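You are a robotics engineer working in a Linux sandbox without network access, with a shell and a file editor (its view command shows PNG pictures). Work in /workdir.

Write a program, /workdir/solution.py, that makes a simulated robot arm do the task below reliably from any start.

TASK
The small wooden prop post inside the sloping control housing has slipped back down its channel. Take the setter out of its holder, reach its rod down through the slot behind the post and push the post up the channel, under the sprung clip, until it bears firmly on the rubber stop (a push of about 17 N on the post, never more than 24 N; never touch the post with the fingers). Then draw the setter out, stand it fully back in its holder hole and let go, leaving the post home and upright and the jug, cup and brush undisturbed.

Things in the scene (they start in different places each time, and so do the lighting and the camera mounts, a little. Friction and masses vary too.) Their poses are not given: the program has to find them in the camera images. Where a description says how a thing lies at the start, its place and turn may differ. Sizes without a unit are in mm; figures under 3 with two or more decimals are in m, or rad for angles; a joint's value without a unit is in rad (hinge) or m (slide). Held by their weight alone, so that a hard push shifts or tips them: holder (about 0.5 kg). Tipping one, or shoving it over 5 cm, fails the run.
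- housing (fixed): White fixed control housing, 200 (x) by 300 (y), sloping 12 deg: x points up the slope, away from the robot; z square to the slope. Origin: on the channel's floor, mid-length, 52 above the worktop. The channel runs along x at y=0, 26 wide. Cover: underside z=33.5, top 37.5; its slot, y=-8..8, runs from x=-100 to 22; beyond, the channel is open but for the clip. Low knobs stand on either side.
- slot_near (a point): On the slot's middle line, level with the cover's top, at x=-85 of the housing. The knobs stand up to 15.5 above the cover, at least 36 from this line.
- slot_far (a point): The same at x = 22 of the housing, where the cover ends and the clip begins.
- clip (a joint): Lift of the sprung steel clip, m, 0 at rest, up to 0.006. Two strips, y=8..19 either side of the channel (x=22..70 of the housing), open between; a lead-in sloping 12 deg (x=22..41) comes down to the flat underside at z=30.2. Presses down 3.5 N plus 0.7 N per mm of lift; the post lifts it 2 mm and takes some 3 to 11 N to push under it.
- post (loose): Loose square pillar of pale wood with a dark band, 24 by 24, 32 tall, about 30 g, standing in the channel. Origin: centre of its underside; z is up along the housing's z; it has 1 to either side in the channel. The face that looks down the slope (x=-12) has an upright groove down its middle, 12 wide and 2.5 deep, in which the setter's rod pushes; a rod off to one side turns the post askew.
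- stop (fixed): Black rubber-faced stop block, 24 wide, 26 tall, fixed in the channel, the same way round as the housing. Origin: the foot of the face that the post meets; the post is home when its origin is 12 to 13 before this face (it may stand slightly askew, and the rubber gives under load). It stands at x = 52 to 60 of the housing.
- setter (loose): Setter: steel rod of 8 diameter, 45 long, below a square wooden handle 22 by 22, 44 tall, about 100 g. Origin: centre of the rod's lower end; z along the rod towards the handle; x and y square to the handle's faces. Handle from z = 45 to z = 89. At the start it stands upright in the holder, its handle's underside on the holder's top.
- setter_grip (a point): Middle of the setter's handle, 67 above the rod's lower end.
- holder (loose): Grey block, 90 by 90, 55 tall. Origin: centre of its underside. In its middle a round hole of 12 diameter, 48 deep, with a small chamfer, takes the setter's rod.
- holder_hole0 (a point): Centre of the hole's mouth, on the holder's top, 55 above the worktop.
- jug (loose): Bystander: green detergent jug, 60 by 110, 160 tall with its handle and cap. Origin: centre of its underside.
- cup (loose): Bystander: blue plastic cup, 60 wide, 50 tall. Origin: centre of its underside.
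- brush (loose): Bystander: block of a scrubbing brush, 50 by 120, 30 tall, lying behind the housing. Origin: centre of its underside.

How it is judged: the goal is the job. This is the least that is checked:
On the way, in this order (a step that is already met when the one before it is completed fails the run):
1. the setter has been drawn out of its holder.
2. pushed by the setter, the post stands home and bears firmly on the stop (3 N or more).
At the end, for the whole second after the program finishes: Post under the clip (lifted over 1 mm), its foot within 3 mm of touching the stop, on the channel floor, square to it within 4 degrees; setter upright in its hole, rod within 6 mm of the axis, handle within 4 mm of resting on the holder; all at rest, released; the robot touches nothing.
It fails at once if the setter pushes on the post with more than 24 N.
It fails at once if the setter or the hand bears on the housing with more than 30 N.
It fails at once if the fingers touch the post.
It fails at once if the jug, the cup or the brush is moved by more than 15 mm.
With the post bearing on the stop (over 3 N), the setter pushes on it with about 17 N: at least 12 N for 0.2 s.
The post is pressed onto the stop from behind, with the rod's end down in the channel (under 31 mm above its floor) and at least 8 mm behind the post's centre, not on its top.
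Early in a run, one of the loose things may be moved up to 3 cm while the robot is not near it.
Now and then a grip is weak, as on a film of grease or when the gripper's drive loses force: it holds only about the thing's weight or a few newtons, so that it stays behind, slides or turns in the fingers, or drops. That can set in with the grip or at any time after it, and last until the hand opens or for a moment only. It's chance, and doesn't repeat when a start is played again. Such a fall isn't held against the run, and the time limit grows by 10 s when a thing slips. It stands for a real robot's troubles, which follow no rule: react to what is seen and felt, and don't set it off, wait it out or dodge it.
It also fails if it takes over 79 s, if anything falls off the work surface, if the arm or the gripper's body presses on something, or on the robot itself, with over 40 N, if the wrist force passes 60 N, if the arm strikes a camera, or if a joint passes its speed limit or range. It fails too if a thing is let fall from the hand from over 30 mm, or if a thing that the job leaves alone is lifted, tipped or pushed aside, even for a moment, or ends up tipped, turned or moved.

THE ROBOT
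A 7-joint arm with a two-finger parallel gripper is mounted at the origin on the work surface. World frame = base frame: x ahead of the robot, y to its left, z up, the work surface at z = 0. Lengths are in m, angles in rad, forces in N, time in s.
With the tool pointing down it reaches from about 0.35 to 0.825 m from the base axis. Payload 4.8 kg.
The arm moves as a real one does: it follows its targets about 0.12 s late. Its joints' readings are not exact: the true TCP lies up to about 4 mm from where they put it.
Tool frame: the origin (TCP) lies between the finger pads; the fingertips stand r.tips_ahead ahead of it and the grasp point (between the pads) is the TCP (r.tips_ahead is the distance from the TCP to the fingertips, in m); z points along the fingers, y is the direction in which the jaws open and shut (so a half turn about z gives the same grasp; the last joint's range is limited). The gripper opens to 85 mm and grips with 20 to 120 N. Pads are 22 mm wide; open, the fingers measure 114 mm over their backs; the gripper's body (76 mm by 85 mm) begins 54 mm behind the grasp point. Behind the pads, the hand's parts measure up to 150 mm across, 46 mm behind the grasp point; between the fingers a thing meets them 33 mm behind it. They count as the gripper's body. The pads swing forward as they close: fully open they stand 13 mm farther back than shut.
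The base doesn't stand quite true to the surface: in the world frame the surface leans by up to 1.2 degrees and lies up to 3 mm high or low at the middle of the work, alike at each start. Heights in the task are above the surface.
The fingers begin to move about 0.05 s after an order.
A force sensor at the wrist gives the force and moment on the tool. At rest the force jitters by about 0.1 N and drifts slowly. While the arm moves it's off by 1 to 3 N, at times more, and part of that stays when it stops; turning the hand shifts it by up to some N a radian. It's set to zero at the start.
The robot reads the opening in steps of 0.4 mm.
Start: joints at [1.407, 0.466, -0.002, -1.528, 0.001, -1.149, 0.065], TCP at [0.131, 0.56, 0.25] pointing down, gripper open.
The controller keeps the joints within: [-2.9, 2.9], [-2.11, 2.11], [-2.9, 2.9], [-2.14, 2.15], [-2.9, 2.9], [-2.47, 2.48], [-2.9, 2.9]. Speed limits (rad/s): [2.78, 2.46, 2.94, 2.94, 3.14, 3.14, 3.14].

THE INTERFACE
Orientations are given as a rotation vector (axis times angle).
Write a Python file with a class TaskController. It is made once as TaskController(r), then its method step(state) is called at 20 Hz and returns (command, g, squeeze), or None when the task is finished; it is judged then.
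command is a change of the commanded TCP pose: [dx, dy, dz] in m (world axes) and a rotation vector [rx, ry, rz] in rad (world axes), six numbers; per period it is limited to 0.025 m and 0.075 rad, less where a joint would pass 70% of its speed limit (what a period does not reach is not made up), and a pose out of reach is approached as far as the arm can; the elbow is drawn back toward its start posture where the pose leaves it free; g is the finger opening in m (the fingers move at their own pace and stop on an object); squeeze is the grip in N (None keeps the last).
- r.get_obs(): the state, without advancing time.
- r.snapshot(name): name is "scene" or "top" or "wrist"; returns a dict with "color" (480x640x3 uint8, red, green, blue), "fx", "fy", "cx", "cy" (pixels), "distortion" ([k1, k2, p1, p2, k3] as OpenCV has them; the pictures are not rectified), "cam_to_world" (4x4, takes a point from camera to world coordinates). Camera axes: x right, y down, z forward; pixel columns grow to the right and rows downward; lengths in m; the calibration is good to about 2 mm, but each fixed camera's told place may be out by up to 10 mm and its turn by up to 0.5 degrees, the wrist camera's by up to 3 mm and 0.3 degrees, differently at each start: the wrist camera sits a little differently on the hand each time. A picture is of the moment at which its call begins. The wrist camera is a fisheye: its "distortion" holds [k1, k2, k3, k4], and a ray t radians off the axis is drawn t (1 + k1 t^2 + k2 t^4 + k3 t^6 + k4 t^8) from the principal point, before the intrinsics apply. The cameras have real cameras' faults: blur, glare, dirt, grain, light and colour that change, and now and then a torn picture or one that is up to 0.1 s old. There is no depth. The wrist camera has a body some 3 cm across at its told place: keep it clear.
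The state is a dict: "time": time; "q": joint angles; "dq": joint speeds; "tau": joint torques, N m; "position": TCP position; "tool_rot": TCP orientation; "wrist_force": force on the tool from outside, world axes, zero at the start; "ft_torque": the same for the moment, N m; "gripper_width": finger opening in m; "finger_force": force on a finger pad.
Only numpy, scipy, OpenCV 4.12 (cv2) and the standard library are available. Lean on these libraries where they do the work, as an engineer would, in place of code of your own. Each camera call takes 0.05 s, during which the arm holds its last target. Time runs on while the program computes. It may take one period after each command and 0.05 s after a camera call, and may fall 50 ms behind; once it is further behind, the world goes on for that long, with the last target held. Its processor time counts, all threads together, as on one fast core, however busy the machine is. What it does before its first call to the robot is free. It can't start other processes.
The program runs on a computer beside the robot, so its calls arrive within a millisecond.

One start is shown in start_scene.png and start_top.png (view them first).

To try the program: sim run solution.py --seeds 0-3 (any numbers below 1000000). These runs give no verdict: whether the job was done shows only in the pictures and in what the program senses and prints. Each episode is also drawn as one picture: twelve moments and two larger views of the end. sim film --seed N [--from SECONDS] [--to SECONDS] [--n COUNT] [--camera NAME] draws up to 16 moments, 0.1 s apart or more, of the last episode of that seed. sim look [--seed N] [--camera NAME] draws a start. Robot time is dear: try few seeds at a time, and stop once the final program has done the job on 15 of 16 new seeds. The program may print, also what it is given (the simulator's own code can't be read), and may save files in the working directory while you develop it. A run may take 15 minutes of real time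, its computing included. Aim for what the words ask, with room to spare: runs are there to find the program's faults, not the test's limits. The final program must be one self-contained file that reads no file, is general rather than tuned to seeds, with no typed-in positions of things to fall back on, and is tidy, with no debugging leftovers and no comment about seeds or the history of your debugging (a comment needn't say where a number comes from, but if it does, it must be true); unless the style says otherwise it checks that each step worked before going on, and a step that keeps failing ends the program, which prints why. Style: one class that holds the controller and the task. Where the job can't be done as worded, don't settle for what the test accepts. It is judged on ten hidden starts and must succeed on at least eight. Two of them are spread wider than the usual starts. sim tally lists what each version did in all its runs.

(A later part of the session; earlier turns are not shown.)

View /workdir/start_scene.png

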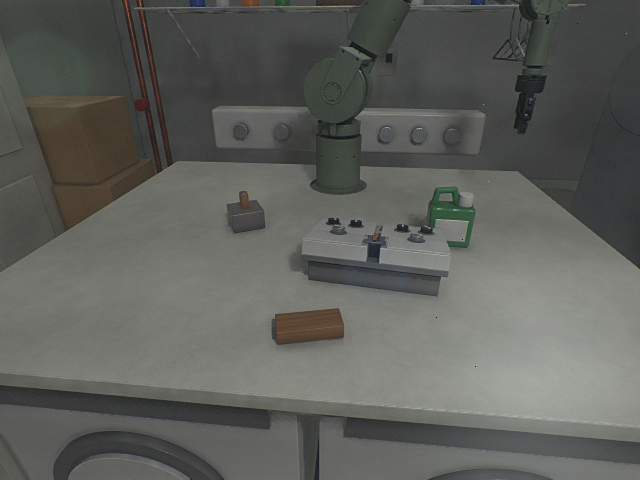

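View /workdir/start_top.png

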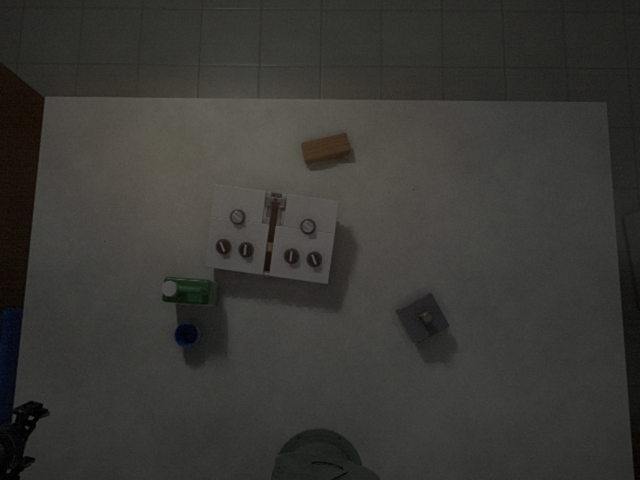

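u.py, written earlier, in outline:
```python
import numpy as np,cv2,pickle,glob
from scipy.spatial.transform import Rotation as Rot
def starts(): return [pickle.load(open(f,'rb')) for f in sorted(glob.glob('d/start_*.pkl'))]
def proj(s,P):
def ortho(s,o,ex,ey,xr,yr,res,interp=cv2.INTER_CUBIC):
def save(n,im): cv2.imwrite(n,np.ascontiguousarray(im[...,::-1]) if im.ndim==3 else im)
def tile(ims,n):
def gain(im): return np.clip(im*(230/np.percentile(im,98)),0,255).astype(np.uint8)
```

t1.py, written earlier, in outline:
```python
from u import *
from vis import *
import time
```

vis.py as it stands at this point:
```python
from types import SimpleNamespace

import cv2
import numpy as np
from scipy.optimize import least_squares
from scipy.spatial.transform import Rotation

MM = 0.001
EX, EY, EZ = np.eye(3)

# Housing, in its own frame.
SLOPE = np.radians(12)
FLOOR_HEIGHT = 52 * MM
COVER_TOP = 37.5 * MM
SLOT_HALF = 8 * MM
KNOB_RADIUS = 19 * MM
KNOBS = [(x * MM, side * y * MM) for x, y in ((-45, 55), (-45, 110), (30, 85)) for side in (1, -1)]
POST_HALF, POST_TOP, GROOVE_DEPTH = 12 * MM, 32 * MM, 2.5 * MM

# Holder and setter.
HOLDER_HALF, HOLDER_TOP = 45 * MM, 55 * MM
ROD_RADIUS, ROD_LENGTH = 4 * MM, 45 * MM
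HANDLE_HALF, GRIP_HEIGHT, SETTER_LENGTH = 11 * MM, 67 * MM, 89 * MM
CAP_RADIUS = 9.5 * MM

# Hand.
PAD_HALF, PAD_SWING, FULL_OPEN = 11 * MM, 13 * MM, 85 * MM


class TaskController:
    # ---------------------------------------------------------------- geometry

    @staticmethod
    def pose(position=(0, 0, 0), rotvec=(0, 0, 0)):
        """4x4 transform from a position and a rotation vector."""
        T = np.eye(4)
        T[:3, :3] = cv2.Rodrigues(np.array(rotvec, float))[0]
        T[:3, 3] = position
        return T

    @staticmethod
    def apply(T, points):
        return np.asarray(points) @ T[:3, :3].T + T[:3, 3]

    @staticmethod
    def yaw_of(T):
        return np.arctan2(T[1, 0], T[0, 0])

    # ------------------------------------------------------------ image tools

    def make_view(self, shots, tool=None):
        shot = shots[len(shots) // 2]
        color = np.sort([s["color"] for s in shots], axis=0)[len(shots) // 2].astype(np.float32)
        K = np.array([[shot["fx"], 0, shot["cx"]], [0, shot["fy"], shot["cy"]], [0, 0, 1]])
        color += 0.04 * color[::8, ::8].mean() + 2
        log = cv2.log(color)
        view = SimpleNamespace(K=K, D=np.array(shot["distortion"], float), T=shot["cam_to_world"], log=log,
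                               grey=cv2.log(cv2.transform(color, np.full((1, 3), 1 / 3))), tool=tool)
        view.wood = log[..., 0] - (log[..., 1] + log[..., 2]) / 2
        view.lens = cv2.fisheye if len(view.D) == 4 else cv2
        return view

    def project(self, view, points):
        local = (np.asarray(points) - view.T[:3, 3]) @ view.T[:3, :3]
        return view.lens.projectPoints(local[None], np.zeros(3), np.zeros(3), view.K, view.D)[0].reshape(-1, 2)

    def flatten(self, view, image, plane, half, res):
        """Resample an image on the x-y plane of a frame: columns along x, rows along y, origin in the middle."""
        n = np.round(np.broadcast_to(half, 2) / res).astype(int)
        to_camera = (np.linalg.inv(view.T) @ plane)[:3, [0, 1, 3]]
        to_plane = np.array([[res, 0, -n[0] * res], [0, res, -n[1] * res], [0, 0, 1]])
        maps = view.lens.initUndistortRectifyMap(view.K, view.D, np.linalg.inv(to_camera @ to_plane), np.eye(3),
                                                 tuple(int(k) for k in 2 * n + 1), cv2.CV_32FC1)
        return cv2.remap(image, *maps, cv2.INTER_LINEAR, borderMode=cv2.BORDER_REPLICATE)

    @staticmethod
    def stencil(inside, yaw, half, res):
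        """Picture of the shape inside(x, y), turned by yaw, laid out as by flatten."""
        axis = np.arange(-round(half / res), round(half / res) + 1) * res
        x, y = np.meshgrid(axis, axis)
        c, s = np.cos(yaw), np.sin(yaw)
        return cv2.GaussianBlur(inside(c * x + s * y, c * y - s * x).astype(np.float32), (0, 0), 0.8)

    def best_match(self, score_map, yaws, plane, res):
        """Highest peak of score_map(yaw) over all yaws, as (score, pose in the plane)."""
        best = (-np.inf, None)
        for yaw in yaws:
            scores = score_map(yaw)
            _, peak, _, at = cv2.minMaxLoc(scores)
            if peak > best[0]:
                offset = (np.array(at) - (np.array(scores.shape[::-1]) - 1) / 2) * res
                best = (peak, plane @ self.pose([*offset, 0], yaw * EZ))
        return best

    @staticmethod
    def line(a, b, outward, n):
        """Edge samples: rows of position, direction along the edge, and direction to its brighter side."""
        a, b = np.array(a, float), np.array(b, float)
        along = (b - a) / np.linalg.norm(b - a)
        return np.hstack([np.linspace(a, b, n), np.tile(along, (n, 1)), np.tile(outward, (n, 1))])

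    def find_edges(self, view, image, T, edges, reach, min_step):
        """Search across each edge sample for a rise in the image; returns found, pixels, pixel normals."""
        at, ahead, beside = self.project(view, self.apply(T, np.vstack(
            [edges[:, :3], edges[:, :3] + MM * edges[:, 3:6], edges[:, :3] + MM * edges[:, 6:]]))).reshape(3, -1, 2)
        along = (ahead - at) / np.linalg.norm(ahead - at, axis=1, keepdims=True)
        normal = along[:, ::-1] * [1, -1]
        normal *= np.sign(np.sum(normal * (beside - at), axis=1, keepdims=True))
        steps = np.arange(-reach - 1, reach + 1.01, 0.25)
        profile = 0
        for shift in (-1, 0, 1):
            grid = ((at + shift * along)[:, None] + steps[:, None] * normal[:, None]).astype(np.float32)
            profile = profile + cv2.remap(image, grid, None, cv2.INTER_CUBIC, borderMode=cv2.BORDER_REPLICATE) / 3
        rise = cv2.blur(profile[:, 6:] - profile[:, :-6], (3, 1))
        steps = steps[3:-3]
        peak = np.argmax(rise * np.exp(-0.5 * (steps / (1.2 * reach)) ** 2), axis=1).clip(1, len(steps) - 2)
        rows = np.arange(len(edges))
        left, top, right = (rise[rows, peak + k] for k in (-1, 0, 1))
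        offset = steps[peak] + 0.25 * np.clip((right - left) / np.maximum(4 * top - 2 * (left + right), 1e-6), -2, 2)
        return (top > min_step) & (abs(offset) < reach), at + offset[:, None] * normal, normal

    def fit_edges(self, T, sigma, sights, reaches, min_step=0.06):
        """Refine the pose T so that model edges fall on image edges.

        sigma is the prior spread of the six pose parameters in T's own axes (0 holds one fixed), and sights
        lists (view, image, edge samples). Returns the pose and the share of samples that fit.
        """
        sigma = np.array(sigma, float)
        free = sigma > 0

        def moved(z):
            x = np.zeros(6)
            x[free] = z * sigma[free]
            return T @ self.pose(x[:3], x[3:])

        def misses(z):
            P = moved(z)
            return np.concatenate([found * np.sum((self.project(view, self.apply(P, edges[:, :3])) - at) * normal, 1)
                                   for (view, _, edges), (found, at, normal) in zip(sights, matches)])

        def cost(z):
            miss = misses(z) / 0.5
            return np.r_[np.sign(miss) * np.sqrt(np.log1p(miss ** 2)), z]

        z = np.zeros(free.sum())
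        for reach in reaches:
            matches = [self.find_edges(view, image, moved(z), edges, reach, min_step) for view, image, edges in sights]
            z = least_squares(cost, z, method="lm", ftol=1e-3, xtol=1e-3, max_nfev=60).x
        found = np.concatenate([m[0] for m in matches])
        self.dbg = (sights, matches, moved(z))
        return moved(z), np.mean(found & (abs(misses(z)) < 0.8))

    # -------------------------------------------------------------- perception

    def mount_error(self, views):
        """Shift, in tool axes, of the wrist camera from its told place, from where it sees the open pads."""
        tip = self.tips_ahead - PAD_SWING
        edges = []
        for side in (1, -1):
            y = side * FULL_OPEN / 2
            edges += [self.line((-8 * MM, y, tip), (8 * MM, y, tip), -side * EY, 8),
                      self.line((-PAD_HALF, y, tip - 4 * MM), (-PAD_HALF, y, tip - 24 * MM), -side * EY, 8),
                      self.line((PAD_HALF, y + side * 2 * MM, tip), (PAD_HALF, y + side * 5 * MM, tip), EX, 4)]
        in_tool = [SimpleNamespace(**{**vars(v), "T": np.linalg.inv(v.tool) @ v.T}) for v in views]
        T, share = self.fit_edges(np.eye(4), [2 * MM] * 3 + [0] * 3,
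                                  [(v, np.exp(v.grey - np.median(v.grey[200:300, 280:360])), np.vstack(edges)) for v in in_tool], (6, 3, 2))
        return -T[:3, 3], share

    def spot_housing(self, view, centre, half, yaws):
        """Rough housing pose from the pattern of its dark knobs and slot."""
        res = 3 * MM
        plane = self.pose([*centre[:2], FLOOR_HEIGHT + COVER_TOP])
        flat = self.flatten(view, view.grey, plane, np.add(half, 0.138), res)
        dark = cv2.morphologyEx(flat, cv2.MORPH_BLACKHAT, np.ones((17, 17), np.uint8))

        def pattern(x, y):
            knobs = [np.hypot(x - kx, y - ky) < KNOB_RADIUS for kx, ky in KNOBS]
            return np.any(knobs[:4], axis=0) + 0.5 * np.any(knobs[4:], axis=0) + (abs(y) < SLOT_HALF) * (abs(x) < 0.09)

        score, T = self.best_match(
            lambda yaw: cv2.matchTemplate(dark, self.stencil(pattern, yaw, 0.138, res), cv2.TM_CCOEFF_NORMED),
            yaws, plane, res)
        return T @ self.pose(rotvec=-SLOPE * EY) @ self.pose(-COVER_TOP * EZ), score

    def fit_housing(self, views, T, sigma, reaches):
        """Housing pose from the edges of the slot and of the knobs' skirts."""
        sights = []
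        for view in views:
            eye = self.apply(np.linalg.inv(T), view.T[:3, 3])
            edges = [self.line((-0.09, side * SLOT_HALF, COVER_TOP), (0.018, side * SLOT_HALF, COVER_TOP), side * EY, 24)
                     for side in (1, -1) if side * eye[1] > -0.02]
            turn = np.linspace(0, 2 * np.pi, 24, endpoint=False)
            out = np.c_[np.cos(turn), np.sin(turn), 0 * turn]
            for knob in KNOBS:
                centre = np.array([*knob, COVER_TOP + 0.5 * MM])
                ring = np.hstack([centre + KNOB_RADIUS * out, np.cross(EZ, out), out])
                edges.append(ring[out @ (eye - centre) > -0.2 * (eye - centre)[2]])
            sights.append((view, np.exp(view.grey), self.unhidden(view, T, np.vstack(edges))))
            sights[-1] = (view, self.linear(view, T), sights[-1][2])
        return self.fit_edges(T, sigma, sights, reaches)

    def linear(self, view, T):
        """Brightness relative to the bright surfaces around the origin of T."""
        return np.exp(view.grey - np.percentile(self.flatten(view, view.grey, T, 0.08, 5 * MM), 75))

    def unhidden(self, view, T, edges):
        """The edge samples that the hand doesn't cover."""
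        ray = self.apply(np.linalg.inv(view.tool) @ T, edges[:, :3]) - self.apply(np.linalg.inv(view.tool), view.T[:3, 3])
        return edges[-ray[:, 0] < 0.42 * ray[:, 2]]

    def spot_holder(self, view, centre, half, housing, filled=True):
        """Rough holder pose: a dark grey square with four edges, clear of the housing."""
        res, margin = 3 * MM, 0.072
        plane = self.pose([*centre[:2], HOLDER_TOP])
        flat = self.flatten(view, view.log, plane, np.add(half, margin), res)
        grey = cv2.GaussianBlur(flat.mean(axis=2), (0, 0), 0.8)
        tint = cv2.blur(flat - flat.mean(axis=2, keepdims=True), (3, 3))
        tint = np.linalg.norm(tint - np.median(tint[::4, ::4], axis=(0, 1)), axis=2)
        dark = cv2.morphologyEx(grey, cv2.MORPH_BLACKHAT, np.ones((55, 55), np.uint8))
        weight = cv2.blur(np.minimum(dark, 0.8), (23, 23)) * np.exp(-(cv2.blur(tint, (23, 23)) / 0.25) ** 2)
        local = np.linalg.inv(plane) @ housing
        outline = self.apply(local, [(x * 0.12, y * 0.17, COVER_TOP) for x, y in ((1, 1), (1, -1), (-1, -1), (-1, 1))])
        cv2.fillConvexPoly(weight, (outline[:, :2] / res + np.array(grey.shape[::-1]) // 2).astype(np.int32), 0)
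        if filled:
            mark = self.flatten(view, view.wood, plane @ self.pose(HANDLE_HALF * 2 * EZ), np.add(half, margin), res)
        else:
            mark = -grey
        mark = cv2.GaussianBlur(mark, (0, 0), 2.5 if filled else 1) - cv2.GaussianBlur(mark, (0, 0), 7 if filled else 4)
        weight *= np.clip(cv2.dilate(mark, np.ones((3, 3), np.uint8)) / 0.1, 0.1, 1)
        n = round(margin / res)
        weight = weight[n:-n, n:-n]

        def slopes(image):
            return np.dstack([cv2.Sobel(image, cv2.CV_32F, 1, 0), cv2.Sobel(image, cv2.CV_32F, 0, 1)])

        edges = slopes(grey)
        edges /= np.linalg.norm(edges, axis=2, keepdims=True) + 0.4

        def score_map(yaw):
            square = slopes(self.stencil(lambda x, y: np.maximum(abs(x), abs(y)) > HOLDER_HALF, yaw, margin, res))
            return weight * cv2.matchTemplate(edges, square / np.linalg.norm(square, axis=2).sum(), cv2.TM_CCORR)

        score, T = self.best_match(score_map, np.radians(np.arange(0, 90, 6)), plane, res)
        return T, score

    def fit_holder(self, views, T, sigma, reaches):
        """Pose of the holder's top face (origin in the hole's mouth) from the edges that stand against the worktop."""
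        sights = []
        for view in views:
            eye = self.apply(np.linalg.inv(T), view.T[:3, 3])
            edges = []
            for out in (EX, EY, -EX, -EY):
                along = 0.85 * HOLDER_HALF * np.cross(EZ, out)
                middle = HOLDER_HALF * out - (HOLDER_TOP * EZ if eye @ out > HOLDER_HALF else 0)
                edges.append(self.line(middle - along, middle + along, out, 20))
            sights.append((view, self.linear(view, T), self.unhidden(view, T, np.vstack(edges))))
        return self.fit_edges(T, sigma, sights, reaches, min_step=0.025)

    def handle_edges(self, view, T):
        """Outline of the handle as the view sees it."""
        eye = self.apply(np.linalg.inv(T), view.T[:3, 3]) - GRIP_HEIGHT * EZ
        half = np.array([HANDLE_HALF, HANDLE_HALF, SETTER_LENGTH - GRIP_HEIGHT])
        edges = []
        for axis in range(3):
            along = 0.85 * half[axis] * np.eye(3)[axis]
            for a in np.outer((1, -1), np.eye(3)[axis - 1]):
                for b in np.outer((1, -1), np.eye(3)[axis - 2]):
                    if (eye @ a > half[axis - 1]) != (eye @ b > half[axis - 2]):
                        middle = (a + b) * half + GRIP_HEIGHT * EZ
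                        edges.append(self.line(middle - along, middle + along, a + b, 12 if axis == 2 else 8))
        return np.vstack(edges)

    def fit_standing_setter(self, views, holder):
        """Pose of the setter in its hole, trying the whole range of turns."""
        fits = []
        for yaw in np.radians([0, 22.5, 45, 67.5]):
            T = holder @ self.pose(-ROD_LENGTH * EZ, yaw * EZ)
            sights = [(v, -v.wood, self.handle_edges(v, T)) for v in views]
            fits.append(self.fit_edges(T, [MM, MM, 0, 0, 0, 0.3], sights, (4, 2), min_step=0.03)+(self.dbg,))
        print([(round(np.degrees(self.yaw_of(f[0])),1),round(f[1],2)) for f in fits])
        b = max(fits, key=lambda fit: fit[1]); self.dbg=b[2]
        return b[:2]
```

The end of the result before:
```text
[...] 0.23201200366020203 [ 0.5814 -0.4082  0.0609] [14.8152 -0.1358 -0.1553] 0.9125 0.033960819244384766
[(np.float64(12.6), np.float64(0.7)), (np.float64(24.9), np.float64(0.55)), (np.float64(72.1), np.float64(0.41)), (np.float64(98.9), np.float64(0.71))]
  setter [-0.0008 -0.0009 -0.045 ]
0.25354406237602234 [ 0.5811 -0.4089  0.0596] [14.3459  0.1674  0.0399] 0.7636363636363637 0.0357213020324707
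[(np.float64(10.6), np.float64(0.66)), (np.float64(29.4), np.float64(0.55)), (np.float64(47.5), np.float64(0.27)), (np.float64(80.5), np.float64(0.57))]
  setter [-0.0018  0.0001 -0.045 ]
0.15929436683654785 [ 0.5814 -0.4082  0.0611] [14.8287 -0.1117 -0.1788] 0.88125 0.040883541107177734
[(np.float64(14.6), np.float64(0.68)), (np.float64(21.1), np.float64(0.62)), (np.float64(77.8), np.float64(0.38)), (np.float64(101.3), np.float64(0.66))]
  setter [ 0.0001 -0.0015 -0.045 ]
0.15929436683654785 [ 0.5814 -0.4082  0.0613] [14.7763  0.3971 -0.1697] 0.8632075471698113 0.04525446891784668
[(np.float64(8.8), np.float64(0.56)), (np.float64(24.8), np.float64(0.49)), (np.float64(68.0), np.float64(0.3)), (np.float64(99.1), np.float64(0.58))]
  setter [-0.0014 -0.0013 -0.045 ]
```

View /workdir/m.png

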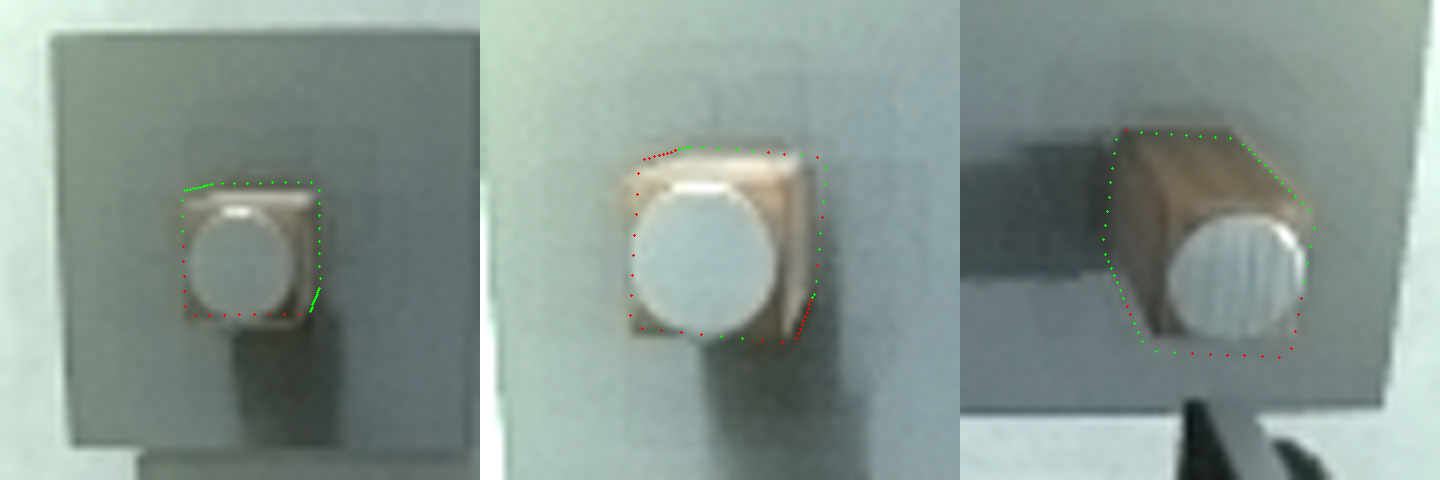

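```bash
cd /workdir; (cat vis.py; cat <<'E'

    def __init__(s,r):
        s.r=r; s.tips_ahead=r.tips_ahead; s.st=r.get_obs(); s.p=s.st['position'].copy(); s.R=Rotation.from_rotvec(s.st['tool_rot']); s.g=.085; s.gen=s.run(); s.log=[]; s.sn=[]
        s.e=np.zeros(3); s.he=np.linalg.inv(s.pose(s.p,s.st['tool_rot']))@r.snapshot('wrist')['cam_to_world']
    def step(s,st):
        s.st=st; s.log.append(dict(st,p=s.p.copy(),R=s.R.as_rotvec()))
        c=next(s.gen,None)
        if c is None:
            import pickle
            pickle.dump((s.log,s.sn),open('/workdir/d/tour2.pkl','wb')); return None
        return c,s.g,100
    def move(s,T,v=.4,w=1.3,wait=8,lin=False):
        p=T[:3,3]; R=Rotation.from_matrix(T[:3,:3])
        p0,R0=s.p.copy(),s.R; d=np.array(p)-p0; rv=(R*R0.inv()).as_rotvec()
        n=int(np.ceil(max(np.linalg.norm(d)/v,np.linalg.norm(rv)/w,.3)*(1 if lin else 1.5)/.05)); u0=0
        for i in range(1,n+1):
            u=i/n; u=u if lin else u*u*(3-2*u); du=u-u0; u0=u
            s.p=p0+u*d; s.R=Rotation.from_rotvec(u*rv)*R0
            yield np.r_[du*d,du*rv]
        yield from s.wait(wait)
    def wait(s,n):
        for _ in range(n): yield np.zeros(6)
    def look(s,name='wrist'):
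        shots=[s.r.snapshot(name) for _ in range(3)]
        tool=shots[1]['cam_to_world']@np.linalg.inv(s.he)
        v=s.make_view(shots,tool)
        if name=='wrist':
            v.T=v.T.copy(); v.T[:3,3]+=tool[:3,:3]@s.e
        s.sn.append(dict(shots=shots,tool=tool,e=s.e,st=s.st))
        return v
    def run(s):
        F=s.pose(rotvec=np.pi*EX); P=s.pose
        v=s.look('top')
        H,_=s.spot_housing(v,(.6,0),(.2,.25),np.radians(np.arange(-39,40,3)))
        K,_=s.spot_holder(v,(.5,0),(.32,.6),H)
        s.e=s.mount_error([s.look()])[0]-[0,0,.0027]
        K=K@P(rotvec=-np.pi/2*EZ*np.round((s.yaw_of(K)-np.arctan2(K[1,3],K[0,3]))/(np.pi/2)))
        yield from s.move(K@P([-.05,0,.11])@F)
        v=s.look(); K2,_=s.spot_holder(v,K[:3,3],.06,H); K2,sh=s.fit_holder([v],K2,[.005,.005,.008,.01,.01,.06],(6,3,2))
        K=K2@P(rotvec=-np.pi/2*EZ*np.round((s.yaw_of(K2)-s.yaw_of(K))/(np.pi/2)))
        yield from s.move(K@P([0,0,.075])@F)
        v2=s.look(); print(K[:3,3],sh); K,sh=s.fit_holder([v,v2],K,[.005,.005,.008,.01,.01,.06],(3,2)); print(K[:3,3],sh)
        s.g=.05
        yield from s.move(K@P([0,0,.024])@F,v=.1,wait=30); s.look()
        s.g=0; yield from s.wait(20); s.look()
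        yield from s.move(K@P([0,0,.085])@F,v=.08); s.look()
        yield from s.move(K@P([0,0,.15])@F); s.look()
        side=P(rotvec=-np.pi/2*EZ)@F
        yield from s.move(H@P([-.07,.075,.15])@side); v=s.look()
        H,_=s.spot_housing(v,H[:3,3],.04,s.yaw_of(H)+np.radians([-4,-2,0,2,4]))
        H,sh=s.fit_housing([v],H,[.005,.005,.008,.015,.015,.03],(6,3,2)); print(H,sh); s.sn[-1]['H']=H
        yield from s.move(H@P([-.07,0,.125])@side,wait=40); s.look()
        yield from s.move(H@P([-.07,.005,.125])@side,v=.005,lin=True,wait=10)
        yield from s.move(H@P([-.07,-.005,.125])@side,v=.005,lin=True,wait=10)
        yield from s.move(H@P([-.07,0,.125])@side,v=.02,lin=True,wait=20)
        yield from s.move(H@P([0.02,0,.125])@side,v=.03,lin=True,wait=0)
        yield from s.move(H@P([0.03,0,.125])@side,v=.004,lin=True,wait=20); s.look()
E
) > probe2.py; sim run probe2.py --seeds 2;  python3 -c "
from u import *
l,sn=pickle.load(open('d/tour2.pkl','rb'))
g=lambda k:np.array([s[k] for s in l])
plot('m.png',g('time'),[('err mm',np.clip((g('position')-g('p'))*1e3,-5,5)),('F',g('wrist_force')),('w,ff',np.c_[g('gripper_width')*1e3,g('finger_force')]),('dq',np.clip(g('dq'),-.1,.1))],W=1900)
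save('m2.png',tile([cv2.resize(gain(s['shots'][1]['color'][190:350,240:400]),None,fx=3,fy=3,interpolation=cv2.INTER_CUBIC) for s in sn[3:]],4))
print(g('gripper_width')[-1],g('finger_force')[-1])
"
```

View /workdir/m.png

View /workdir/m2.png

```text
seed 2: ran (28.86 s, 0.21 s of it while the program computed)
  peaks (forces smoothed over 0.04 s; joint_speed as a share of its limit): {'wrist_N': 21.34, 'joint_speed': 0.27}
  printed:
    [0.4314508  0.31201839 0.05879767] 0.9
    [0.43147752 0.31209182 0.05893021] 0.8770491803278688
    [[ 0.95985115  0.20209164 -0.19453724  0.64271917]
     [-0.19655182  0.97933843  0.04757762 -0.03009097]
     [ 0.20013283 -0.00743078  0.97974059  0.0560967 ]
     [ 0.          0.          0.          1.        ]] 0.9857142857142858
seed 2 drawn, picture: /workdir/pics/film_14_2.png
1 run
0.021594 21.526768505573273
```

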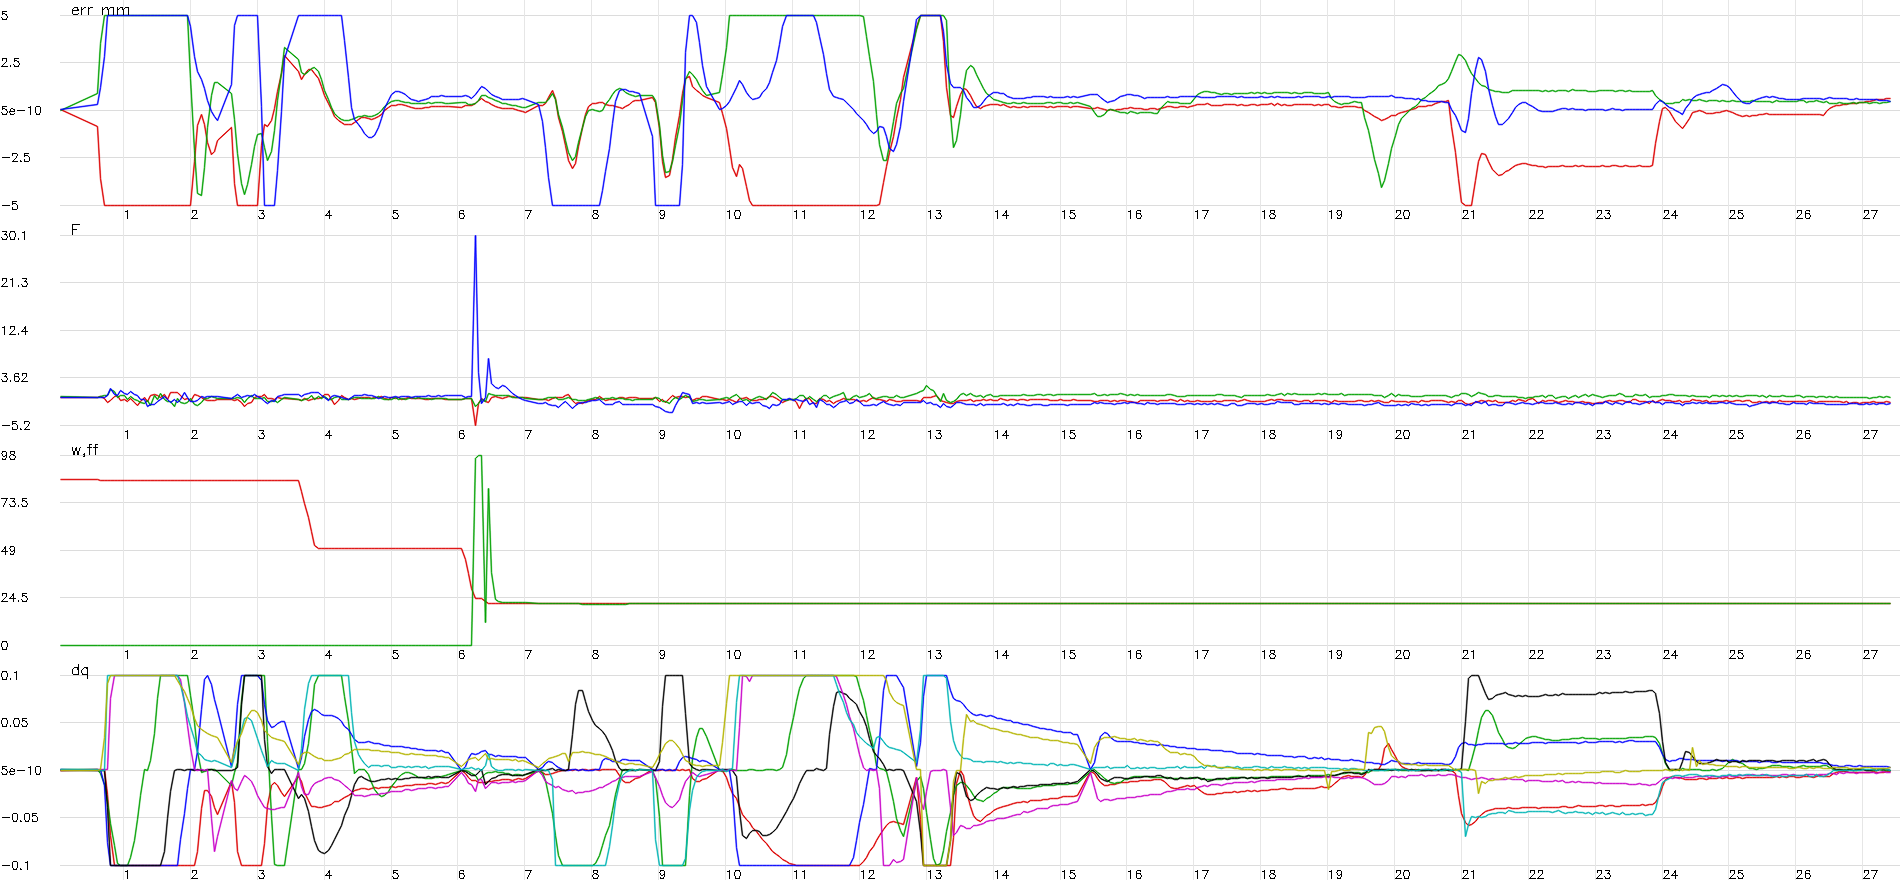

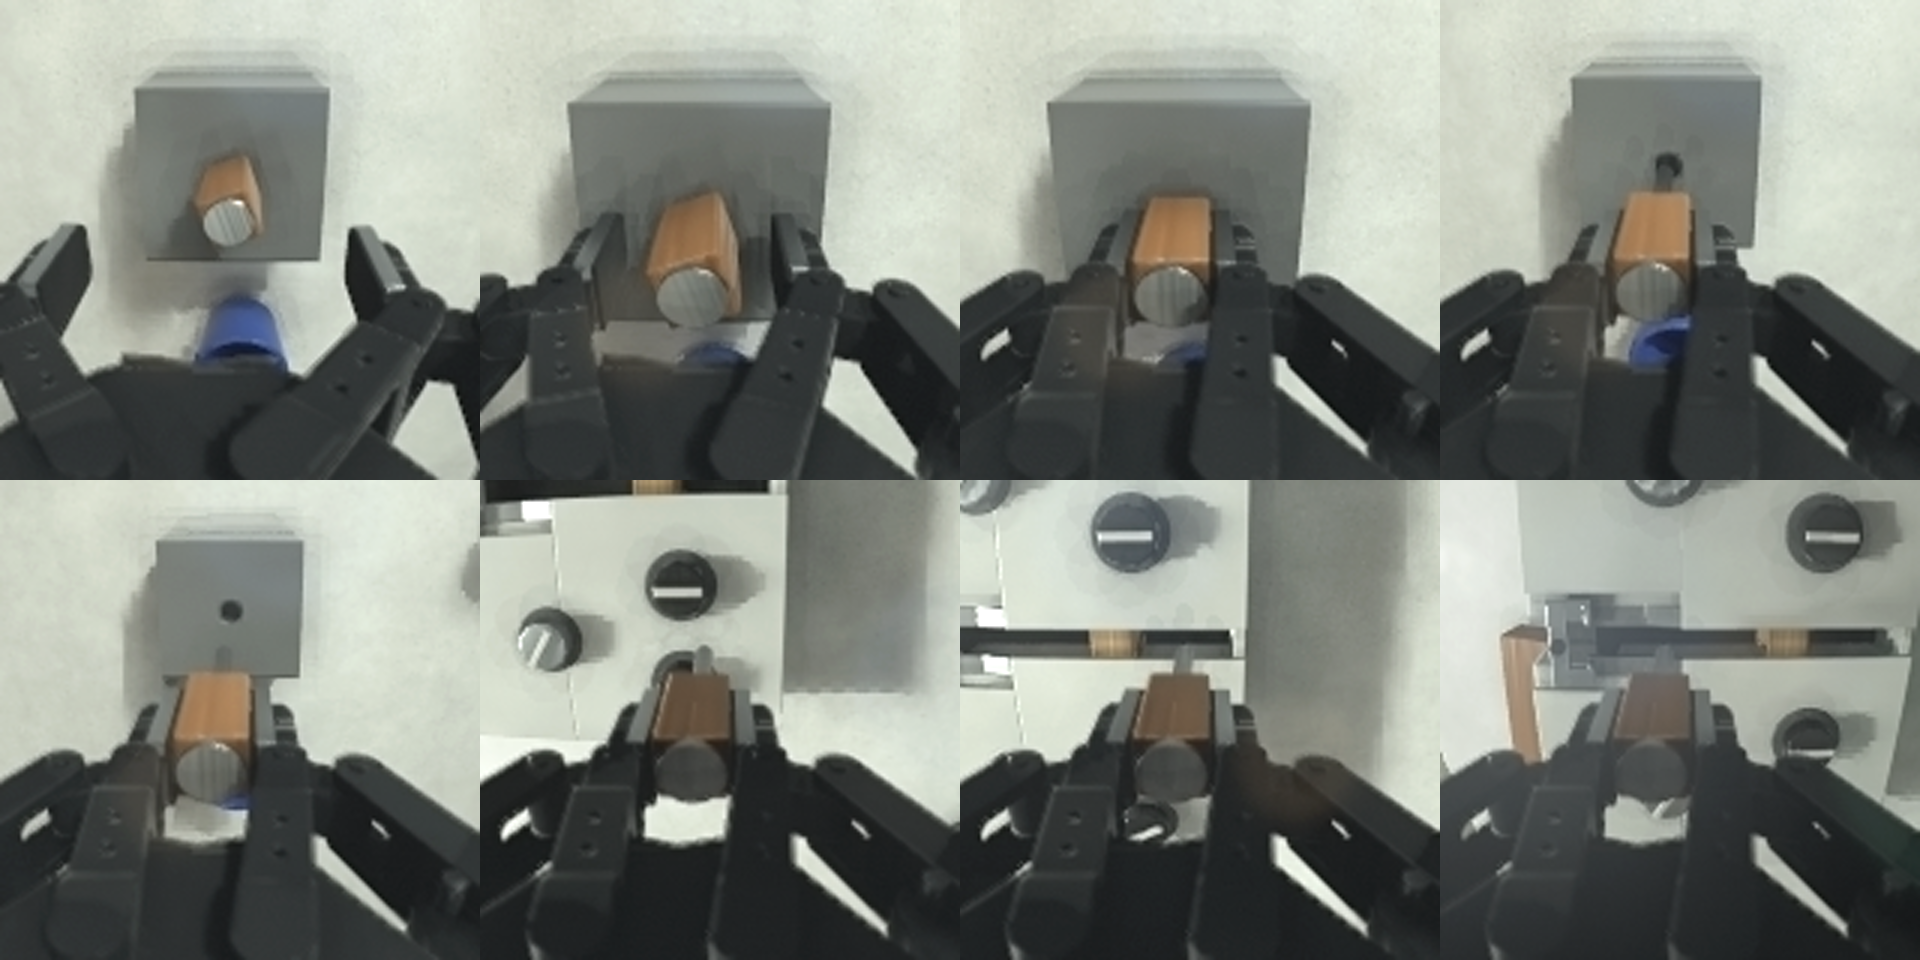

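```bash
cd /workdir; python3 - <<'E'
s=open('vis.py').read()
s=s[:s.index("    def handle_edges")]
s=s.replace('''        rise = cv2.blur(profile[:, 6:] - profile[:, :-6], (3, 1))
''','''        rise = cv2.blur(profile[:, 6:] - profile[:, :-6], (3, 1))
        if rise.ndim == 3:
            rise = np.sqrt(np.mean(rise ** 2, axis=2))
''')
s+='''    def setter_edges(self, view, T):
        """Edge samples of the handle, its cap and the rod, as far as they face the camera."""
        eye = self.apply(np.linalg.inv(T), view.T[:3, 3])
        half = np.array([HANDLE_HALF, HANDLE_HALF, HANDLE_LENGTH / 2])
        centre = GRIP_HEIGHT * EZ
        edges = []
        for axis in range(3):
            along = 0.8 * half[axis] * np.eye(3)[axis]
            for a in np.outer((1, -1), np.eye(3)[axis - 1]):
                for b in np.outer((1, -1), np.eye(3)[axis - 2]):
                    faces_seen = int((eye - centre) @ a > half[axis - 1]) + int((eye - centre) @ b > half[axis - 2])
                    if faces_seen == 1 and (a + b)[2] <= 0:
                        middle = centre + (a + b) * half
                        edges.append(self.line(middle - along, middle + along, a + b, 10))
        turn = np.linspace(0, 2 * np.pi, 24, endpoint=False)
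        out = np.c_[np.cos(turn), np.sin(turn), 0 * turn]
        if eye[2] > SETTER_LENGTH + 0.02:
            edges.append(np.hstack([CAP_HEIGHT * EZ + CAP_RADIUS * out, np.cross(EZ, out), out]))
        away = np.hypot(*eye[:2])
        toward = np.array([*eye[:2], 0]) / away
        shown = ROD_LENGTH - max(eye[2] - ROD_LENGTH, 0) * HANDLE_HALF / max(away - HANDLE_HALF, MM) - 3 * MM
        if shown > 8 * MM:
            across = np.cross(EZ, toward)
            edges += [self.line(s * ROD_RADIUS * across + 2 * MM * EZ, s * ROD_RADIUS * across + shown * EZ, s * across, 6)
                      for s in (1, -1)]
            end = ROD_RADIUS * toward * np.sign(eye[2])
            edges.append(self.line(end - MM * across, end + MM * across, -EZ, 6))
        return np.vstack(edges)

    def match_wood(self, view, poses):
        """How well the wood-coloured patch in the view fits the handle in each of the setter poses."""
        corners = [(x * HANDLE_HALF, y * HANDLE_HALF, z) for x in (1, -1) for y in (1, -1) for z in (ROD_LENGTH, SETTER_LENGTH)]
        turn = np.linspace(0, 2 * np.pi, 12, endpoint=False)
        model = np.vstack([corners, np.c_[CAP_RADIUS * np.cos(turn), CAP_RADIUS * np.sin(turn), CAP_HEIGHT + 0 * turn]])
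        pixels = self.project(view, np.vstack([self.apply(T, model) for T in poses])).reshape(len(poses), -1, 2)
        low = np.clip(pixels.min(axis=(0, 1)).astype(int) - 6, 0, np.array(view.wood.shape[::-1]) - 8)
        high = np.maximum(pixels.max(axis=(0, 1)).astype(int) + 7, low + 8)
        patch = view.wood[low[1]:high[1], low[0]:high[0]]
        patch = np.maximum(cv2.GaussianBlur(patch, (0, 0), 0.7) - np.median(patch), 0)
        patch = np.minimum(patch, 0.7 * np.percentile(patch, 98))
        scores = []
        for T, points in zip(poses, np.round((pixels - low) * 3 + 1).astype(np.int32)):
            mask = np.zeros((3 * patch.shape[0], 3 * patch.shape[1]), np.uint8)
            cv2.fillConvexPoly(mask, cv2.convexHull(points[:8]), 255)
            if (view.T[:3, 3] - T[:3, 3]) @ T[:3, 2] > CAP_HEIGHT:
                cv2.fillConvexPoly(mask, points[8:], 0)
            mask = cv2.resize(mask, patch.shape[::-1], interpolation=cv2.INTER_AREA).astype(np.float32)
            scores.append(cv2.compareHist(cv2.GaussianBlur(mask, (0, 0), 1.2), patch, cv2.HISTCMP_CORREL))
        return np.array(scores)

    def fit_setter(self, views, poses, sigma, rod=True):
        """Setter pose: the best of the candidate poses by colour, refined on its edges."""
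        scores = np.mean([self.match_wood(view, poses) for view in views], axis=0)
        T = poses[np.argmax(scores)]; self.coarse=T
        sights = []
        for view in views:
            edges = self.setter_edges(view, T)
            edges[:, 2] -= GRIP_HEIGHT
            sights.append((view, view.log, edges if rod else edges[edges[:, 2] > -HANDLE_LENGTH / 2 - MM]))
        T, share = self.fit_edges(T @ self.pose(GRIP_HEIGHT * EZ), sigma, sights, (2.5, 1.5))
        return T @ self.pose(-GRIP_HEIGHT * EZ), scores.max(), share
'''
s=s.replace("CAP_RADIUS = 9.5 * MM","CAP_RADIUS, CAP_HEIGHT = 10 * MM, 89.5 * MM\nHANDLE_LENGTH = 44 * MM")
open('vis.py','w').write(s)
E
cat > t2.py <<'E'
from t1 import *
import vis
P=c.pose
l,sn=pickle.load(open('d/tour2.pkl','rb'))
print([round(x['finger_force'],1) for x in l[105:125]])
def mk(s):
    v=c.make_view(s['shots'],s['tool']); v.T=v.T.copy(); v.T[:3,3]+=s['tool'][:3,:3]@s['e']; return v
V=[mk(s) for s in sn]
K,_=c.spot_holder(V[2],(.43,.31),.04,P([.64,-.03,.05])); K,sh=c.fit_holder(V[2:4],K,[.005,.005,.008,.01,.01,.06],(6,3,2)); print(K[:3,3],sh)
def d(T): return (T[:3,3]*1e3).round(1),Rot.from_matrix(T[:3,:3]).as_euler('ZYX',degrees=True).round(1)
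ims=[]
for vs in ([V[2]],[V[3]],[V[4]],V[2:4]):
    t=time.time();S,a,b=c.fit_setter(vs,[K@P(-.045*EZ,y*EZ) for y in np.radians(np.arange(-45,45,5))],[.001,.001,.001,0,0,.1],False)
    print(*d(np.linalg.inv(K)@c.coarse),*d(np.linalg.inv(K)@S),a,b,time.time()-t); 
    if len(vs)==1: ims+=show(c,crop=40,scale=6)
F=P(rotvec=np.pi*EX)
print('truth',*d(F@np.linalg.inv(V[5].tool)@K@P(-.045*EZ)))
for v in V[6:]:
    t=time.time();S,a,b=c.fit_setter([v],[v.tool@F@P(-z*EZ,p*EY)@P(-.067*EZ) for z in np.arange(-.009,.028,.003) for p in np.radians(np.arange(-30,31,5))],[.002,.001,.003,0,.1,0])
    print(*d(F@np.linalg.inv(v.tool)@c.coarse),*d(F@np.linalg.inv(v.tool)@S),a,b,time.time()-t); ims+=show(c,crop=40,scale=6)
save('m.png',tile(ims,4))
E
python3 t2.py
```

View /workdir/m.png

```text
[96.4, 97.7, 98.0, 11.8, 80.6, 37.2, 23.7, 22.2, 22.0, 21.9, 21.9, 21.9, 21.8, 21.8, 21.7, 21.7, 21.6, 21.6, 21.6, 21.6]
[0.4314 0.3121 0.0589] 0.8699186991869918
[  0.   0. -45.] [15.  0.  0.] [ -0.2  -0.4 -45.8] [17.4  0.   0. ] 0.9131917169674213 0.890625 0.012335777282714844
[  0.   0. -45.] [20.  0.  0.] [ -0.6  -0.2 -45.8] [16.1  0.   0. ] 0.9510421589812641 0.84375 0.012108564376831055
[  0.   0. -45.] [20.  0.  0.] [ -1.1  -0.1 -45.8] [16.4  0.   0. ] 0.9539321878086342 0.921875 0.008776664733886719
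[  0.   0. -45.] [20.  0.  0.] [ -0.3  -0.3 -45.6] [16.9  0.   0. ] 0.9311833700169037 0.890625 0.01103353500366211
truth [  0.   -0.1 -69.6] [-0.  -0.1  0.2]
[  5.8  -0.  -72.7] [-0. -5. -0.] [  3.3  -0.1 -71.4] [-0.  -3.2 -0. ] 0.9332266654787129 0.7777777777777778 0.024587154388427734
[  5.8  -0.  -72.7] [-0. -5. -0.] [  2.1  -0.1 -70.7] [-0.  -1.9 -0. ] 0.9368776514917435 0.9166666666666666 0.03830575942993164
[  0.   0. -73.] [-0.  0. -0.] [  1.7   0.1 -71.3] [ 0.  -1.6 -0. ] 0.9320719793148516 0.7638888888888888 0.034713029861450195
[  0.   0. -73.] [-0.  0. -0.] [  1.9  -0.  -71.9] [-0.  -2.1 -0. ] 0.8243573462356248 0.7083333333333334 0.03256082534790039
[ -0.   0. -73.] [-0.  0. -0.] [  2.2   0.1 -70.9] [-0.  -1.8 -0. ] 0.8930513020765665 0.6805555555555556 0.021459579467773438
```

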